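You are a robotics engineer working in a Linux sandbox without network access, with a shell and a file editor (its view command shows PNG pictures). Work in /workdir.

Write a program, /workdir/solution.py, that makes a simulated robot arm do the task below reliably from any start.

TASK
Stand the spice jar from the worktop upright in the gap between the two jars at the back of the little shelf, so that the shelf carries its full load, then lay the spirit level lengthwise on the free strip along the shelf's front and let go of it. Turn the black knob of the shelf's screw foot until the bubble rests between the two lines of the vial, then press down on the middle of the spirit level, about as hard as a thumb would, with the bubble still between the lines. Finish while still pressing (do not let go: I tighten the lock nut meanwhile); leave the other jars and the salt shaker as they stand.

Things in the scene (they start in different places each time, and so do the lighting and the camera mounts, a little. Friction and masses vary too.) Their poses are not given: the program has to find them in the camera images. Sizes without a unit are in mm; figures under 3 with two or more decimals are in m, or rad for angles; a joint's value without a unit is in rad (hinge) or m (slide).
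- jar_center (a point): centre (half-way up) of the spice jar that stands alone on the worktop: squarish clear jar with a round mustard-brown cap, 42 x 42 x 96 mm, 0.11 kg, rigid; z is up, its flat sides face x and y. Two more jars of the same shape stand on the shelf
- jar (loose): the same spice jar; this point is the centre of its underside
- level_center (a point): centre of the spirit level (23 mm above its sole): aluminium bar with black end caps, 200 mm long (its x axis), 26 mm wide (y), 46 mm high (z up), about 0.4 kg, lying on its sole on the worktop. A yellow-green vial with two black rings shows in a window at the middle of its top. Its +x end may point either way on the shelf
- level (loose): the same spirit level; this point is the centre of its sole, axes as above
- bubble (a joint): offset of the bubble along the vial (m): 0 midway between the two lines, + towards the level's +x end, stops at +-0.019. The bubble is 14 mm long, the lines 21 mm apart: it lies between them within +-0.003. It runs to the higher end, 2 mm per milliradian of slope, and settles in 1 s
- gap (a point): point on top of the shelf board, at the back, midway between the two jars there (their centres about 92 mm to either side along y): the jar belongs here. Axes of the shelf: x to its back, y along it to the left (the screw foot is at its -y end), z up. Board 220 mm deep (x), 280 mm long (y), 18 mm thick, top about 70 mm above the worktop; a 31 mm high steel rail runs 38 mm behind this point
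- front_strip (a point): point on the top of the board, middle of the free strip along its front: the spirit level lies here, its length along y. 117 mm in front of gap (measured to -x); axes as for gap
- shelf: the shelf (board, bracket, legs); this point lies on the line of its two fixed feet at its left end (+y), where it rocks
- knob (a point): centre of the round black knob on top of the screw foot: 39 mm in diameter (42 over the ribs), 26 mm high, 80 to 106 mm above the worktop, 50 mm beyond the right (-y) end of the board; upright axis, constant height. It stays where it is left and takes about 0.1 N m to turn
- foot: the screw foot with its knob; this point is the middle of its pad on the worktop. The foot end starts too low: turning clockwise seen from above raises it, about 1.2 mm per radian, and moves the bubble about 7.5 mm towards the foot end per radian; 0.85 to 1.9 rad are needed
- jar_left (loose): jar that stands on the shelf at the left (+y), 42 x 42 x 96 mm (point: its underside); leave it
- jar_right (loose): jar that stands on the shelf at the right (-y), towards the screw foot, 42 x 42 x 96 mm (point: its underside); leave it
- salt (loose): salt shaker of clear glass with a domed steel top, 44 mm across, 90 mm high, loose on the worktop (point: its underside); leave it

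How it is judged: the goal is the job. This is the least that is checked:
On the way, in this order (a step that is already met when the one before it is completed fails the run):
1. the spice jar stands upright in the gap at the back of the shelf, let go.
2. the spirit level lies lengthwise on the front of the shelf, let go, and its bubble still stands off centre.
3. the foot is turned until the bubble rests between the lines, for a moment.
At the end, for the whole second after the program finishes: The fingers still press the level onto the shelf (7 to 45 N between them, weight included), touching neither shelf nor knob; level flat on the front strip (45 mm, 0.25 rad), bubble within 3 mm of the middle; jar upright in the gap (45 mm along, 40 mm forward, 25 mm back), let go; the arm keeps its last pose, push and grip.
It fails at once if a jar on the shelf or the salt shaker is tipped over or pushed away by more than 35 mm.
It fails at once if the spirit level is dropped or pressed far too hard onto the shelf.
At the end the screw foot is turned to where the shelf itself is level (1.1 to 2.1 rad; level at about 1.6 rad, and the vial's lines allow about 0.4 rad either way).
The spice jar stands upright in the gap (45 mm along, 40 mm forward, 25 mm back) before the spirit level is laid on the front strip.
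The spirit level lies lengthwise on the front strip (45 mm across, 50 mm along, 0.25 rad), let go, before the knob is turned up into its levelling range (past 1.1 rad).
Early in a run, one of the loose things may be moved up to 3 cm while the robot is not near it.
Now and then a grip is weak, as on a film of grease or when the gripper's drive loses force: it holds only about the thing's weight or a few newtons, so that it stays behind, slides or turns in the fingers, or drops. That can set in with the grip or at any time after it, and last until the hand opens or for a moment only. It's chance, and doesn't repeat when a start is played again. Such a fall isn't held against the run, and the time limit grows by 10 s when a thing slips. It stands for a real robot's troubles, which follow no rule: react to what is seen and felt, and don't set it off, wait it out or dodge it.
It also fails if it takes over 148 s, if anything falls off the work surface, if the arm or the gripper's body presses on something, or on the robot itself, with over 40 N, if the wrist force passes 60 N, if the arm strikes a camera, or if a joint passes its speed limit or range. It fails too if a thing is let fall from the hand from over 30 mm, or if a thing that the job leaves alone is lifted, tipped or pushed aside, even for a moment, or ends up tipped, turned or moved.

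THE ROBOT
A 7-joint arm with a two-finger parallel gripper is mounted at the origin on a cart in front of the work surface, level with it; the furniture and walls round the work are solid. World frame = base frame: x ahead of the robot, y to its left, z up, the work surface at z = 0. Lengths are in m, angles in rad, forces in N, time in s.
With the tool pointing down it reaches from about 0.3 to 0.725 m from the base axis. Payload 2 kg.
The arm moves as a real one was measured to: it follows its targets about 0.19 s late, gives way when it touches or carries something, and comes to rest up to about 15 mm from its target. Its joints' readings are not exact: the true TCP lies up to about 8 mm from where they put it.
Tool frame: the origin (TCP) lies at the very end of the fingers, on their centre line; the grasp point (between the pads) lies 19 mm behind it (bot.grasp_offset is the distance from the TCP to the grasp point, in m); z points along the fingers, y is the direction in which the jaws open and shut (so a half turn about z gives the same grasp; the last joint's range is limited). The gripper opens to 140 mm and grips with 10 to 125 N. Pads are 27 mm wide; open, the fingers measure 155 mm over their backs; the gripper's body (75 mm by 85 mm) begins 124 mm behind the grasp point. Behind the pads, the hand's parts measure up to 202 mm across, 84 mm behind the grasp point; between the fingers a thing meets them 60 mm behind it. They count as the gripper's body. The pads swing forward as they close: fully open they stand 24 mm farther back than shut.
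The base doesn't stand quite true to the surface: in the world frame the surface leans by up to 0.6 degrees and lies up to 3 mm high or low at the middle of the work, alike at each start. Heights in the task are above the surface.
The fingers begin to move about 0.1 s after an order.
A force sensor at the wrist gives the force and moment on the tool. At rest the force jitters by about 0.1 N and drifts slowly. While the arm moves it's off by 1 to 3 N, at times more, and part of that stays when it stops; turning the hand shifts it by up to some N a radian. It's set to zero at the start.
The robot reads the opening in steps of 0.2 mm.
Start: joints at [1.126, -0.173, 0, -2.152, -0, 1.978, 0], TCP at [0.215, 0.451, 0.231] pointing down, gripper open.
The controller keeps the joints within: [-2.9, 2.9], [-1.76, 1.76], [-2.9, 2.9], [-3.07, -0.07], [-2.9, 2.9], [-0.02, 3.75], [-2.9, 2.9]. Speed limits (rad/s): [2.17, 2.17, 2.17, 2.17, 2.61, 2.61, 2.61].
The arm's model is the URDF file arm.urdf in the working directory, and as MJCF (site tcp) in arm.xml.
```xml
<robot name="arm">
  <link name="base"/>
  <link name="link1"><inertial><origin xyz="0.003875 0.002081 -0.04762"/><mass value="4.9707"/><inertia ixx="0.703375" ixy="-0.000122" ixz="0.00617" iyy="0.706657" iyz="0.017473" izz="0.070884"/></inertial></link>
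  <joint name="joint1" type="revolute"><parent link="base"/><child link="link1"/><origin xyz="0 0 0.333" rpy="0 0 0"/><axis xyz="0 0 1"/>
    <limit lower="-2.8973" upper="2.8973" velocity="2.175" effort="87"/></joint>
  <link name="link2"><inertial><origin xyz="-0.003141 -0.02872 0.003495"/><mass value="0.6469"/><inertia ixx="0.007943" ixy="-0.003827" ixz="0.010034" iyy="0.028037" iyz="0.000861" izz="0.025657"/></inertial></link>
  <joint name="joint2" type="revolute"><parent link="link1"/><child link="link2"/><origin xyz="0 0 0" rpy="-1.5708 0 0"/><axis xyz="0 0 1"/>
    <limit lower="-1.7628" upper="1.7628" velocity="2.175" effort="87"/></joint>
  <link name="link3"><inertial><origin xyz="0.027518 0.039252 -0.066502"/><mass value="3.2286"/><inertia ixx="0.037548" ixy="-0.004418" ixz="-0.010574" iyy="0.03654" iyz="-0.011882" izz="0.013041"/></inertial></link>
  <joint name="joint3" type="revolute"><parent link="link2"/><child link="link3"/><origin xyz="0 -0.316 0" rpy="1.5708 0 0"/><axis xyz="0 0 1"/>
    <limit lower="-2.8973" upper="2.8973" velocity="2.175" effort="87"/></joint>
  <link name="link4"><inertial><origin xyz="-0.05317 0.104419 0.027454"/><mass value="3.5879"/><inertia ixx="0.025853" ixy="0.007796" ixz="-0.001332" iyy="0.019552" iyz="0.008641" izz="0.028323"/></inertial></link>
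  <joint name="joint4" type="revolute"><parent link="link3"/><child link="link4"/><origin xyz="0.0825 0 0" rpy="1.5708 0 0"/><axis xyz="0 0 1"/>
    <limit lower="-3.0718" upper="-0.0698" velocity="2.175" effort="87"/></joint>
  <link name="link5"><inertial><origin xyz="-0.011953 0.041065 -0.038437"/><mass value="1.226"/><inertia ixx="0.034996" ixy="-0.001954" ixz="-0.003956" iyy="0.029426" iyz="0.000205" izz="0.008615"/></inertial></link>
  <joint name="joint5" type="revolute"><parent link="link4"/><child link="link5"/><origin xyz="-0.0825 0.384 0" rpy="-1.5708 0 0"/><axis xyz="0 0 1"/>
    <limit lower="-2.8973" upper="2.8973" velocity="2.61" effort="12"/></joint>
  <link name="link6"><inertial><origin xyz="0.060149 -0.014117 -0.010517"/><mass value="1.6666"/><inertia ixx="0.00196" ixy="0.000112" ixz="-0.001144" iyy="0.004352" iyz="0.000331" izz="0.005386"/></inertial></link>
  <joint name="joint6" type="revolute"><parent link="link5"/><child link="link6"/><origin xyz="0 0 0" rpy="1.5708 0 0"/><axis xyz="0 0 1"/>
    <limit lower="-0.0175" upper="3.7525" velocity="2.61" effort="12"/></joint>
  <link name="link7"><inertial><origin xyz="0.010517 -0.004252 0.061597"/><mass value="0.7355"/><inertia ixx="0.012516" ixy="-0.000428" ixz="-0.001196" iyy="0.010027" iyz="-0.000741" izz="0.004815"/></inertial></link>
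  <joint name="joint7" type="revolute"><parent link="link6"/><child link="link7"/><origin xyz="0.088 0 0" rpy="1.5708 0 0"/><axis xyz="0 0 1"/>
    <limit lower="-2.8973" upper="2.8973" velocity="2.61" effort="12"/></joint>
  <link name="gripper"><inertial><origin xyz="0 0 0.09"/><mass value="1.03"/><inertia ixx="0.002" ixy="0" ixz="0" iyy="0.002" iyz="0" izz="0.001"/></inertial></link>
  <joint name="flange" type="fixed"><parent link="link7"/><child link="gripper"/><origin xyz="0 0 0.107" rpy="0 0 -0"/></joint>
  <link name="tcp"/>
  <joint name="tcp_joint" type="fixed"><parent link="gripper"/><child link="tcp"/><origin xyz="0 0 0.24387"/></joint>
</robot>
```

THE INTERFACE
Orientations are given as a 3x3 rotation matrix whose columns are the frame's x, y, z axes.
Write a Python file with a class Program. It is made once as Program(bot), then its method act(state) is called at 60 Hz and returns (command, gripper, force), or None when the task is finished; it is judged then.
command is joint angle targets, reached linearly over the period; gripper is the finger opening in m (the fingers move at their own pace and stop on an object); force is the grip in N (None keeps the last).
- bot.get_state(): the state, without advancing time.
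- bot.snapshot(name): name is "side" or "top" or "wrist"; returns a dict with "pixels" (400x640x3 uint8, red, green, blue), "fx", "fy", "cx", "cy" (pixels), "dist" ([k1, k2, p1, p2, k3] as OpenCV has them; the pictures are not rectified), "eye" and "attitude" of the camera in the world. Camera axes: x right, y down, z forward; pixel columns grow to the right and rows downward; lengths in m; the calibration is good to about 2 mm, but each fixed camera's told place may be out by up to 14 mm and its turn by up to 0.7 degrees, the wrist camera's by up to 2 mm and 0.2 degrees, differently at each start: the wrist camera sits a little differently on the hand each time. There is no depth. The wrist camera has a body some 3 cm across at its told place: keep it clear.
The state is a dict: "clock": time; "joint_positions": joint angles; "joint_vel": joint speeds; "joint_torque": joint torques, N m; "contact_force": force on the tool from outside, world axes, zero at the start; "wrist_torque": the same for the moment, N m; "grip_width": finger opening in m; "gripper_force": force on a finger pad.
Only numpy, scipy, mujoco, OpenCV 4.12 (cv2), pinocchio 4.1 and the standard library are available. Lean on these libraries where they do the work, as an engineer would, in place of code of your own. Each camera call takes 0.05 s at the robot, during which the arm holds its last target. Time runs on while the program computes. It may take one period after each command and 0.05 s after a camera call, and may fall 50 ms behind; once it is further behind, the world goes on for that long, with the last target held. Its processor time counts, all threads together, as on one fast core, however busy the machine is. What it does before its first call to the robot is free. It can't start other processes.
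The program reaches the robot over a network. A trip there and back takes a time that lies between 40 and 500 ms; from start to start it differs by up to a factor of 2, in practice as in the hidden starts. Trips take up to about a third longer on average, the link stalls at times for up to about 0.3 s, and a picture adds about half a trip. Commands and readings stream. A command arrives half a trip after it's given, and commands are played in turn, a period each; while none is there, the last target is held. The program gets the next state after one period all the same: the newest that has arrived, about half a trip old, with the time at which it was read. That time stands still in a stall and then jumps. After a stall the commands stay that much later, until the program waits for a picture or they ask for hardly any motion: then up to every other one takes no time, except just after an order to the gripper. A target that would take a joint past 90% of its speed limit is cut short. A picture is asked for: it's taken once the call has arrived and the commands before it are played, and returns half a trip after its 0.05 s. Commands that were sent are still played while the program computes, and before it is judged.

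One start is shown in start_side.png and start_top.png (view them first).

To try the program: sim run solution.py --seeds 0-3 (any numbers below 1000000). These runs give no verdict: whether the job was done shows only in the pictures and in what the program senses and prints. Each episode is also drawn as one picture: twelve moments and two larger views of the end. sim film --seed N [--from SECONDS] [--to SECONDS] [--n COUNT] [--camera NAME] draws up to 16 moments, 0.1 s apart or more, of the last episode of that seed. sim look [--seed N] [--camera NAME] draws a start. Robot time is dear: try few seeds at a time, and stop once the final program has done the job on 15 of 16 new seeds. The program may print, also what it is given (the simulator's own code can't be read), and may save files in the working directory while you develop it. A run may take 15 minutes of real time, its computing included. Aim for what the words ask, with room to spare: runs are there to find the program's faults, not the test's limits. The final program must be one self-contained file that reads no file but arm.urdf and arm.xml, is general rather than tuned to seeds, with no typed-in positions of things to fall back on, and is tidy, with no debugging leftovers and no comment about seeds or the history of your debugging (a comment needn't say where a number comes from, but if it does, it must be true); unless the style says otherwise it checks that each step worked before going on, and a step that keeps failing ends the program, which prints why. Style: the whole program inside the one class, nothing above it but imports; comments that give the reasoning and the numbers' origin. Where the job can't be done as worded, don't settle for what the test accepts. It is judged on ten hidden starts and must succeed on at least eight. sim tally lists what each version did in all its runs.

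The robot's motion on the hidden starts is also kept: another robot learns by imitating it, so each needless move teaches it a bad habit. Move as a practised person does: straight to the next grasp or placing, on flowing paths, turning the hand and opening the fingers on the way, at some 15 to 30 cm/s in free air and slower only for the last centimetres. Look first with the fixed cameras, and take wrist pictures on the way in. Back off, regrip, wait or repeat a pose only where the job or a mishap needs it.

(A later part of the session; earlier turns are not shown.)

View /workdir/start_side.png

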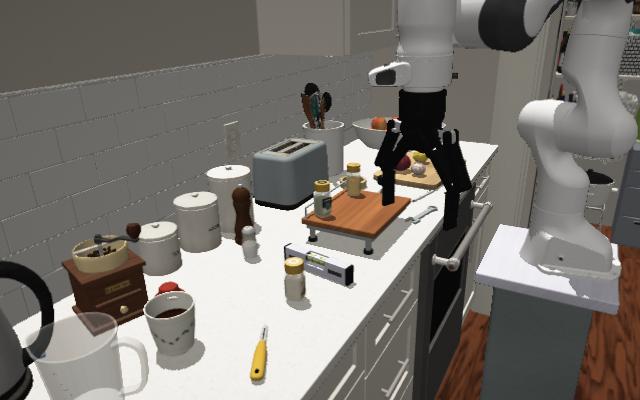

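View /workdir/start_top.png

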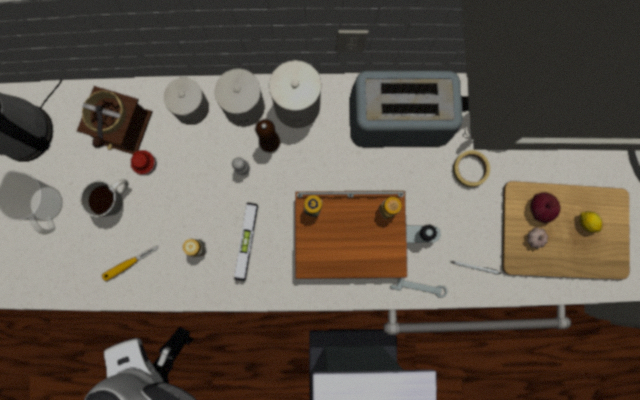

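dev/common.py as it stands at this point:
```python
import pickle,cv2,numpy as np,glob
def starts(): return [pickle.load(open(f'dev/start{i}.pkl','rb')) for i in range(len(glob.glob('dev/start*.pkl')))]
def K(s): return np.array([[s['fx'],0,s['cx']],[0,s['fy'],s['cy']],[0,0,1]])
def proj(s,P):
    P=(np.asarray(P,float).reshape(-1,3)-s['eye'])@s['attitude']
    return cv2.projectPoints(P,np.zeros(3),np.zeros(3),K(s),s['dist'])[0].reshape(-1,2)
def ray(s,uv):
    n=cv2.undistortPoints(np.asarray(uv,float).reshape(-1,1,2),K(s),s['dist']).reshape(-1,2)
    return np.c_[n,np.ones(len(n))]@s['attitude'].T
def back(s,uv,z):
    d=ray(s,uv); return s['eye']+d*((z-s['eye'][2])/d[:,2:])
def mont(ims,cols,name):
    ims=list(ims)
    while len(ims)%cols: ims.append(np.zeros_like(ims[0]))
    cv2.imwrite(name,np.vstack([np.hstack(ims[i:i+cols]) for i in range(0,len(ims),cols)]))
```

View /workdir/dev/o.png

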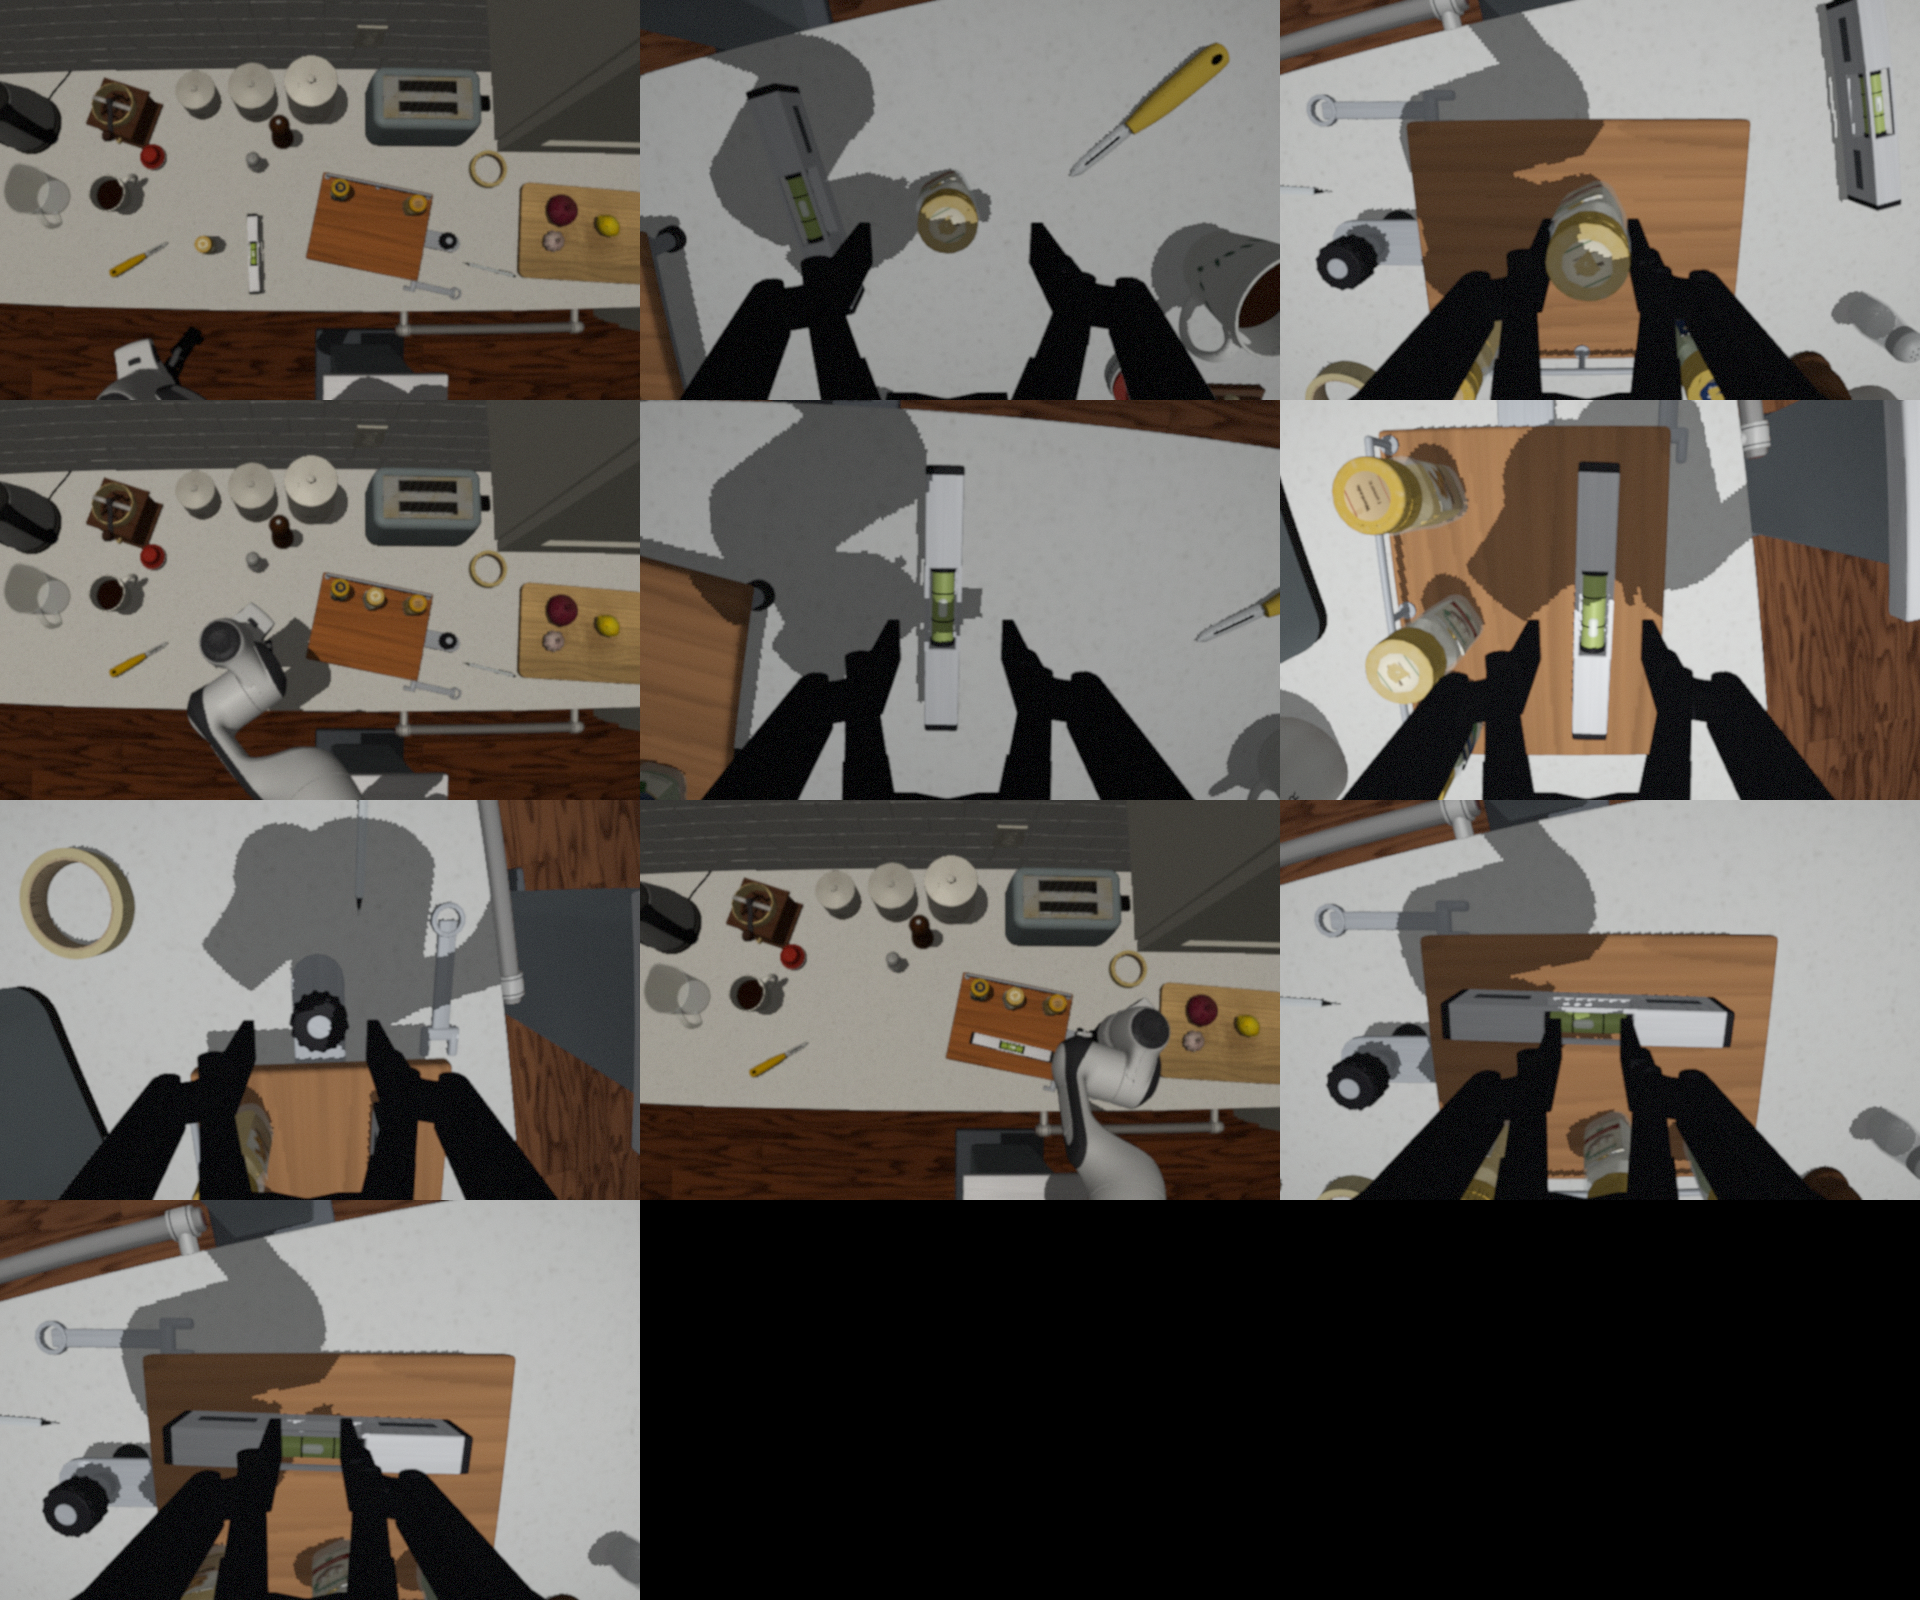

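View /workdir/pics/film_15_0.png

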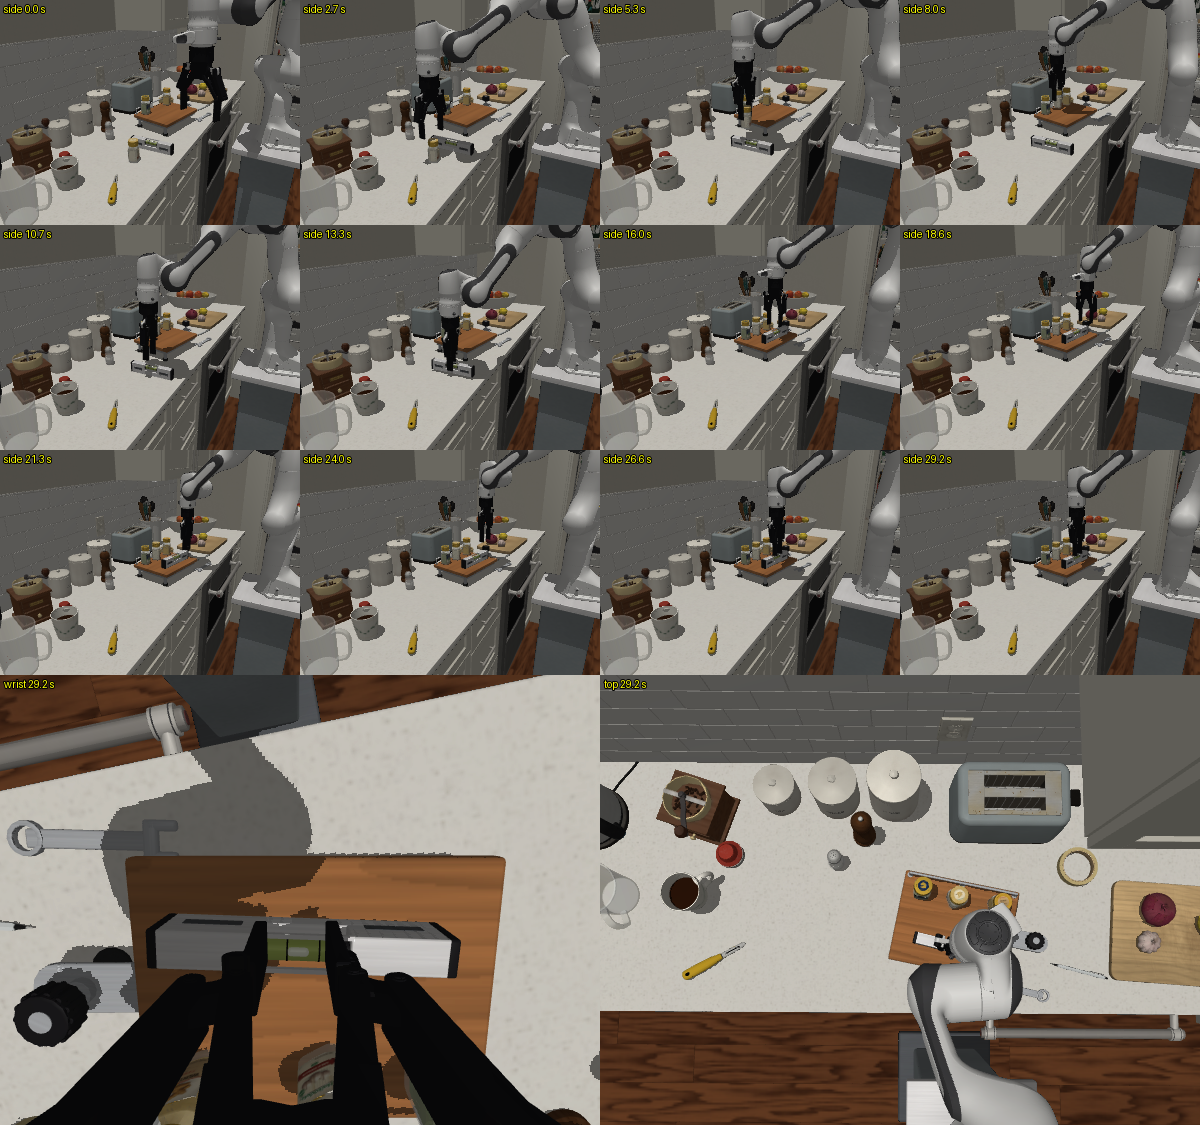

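```bash
cd /workdir; cat > dev/a7.py <<'E'
from common import *
log,pics=pickle.load(open(f'dev/r0.pkl','rb'))
ims=[]
for i,(u,v),r in [(5,(314,212),60),(7,(372,247),20),(8,(308,222),60),(9,(310,245),60),(1,(306,210),60),(2,(308,240),60),(6,(318,222),60),(3,(375,197),20)]:
    ims.append(cv2.resize(cv2.convertScaleAbs(pics[i][1]['pixels'][v-r:v+r,u-r:u+r,::-1],alpha=1.3),(480,480),interpolation=cv2.INTER_CUBIC))
mont(ims,4,'dev/o.png')
E
python3 dev/a7.py
```

View /workdir/dev/o.png

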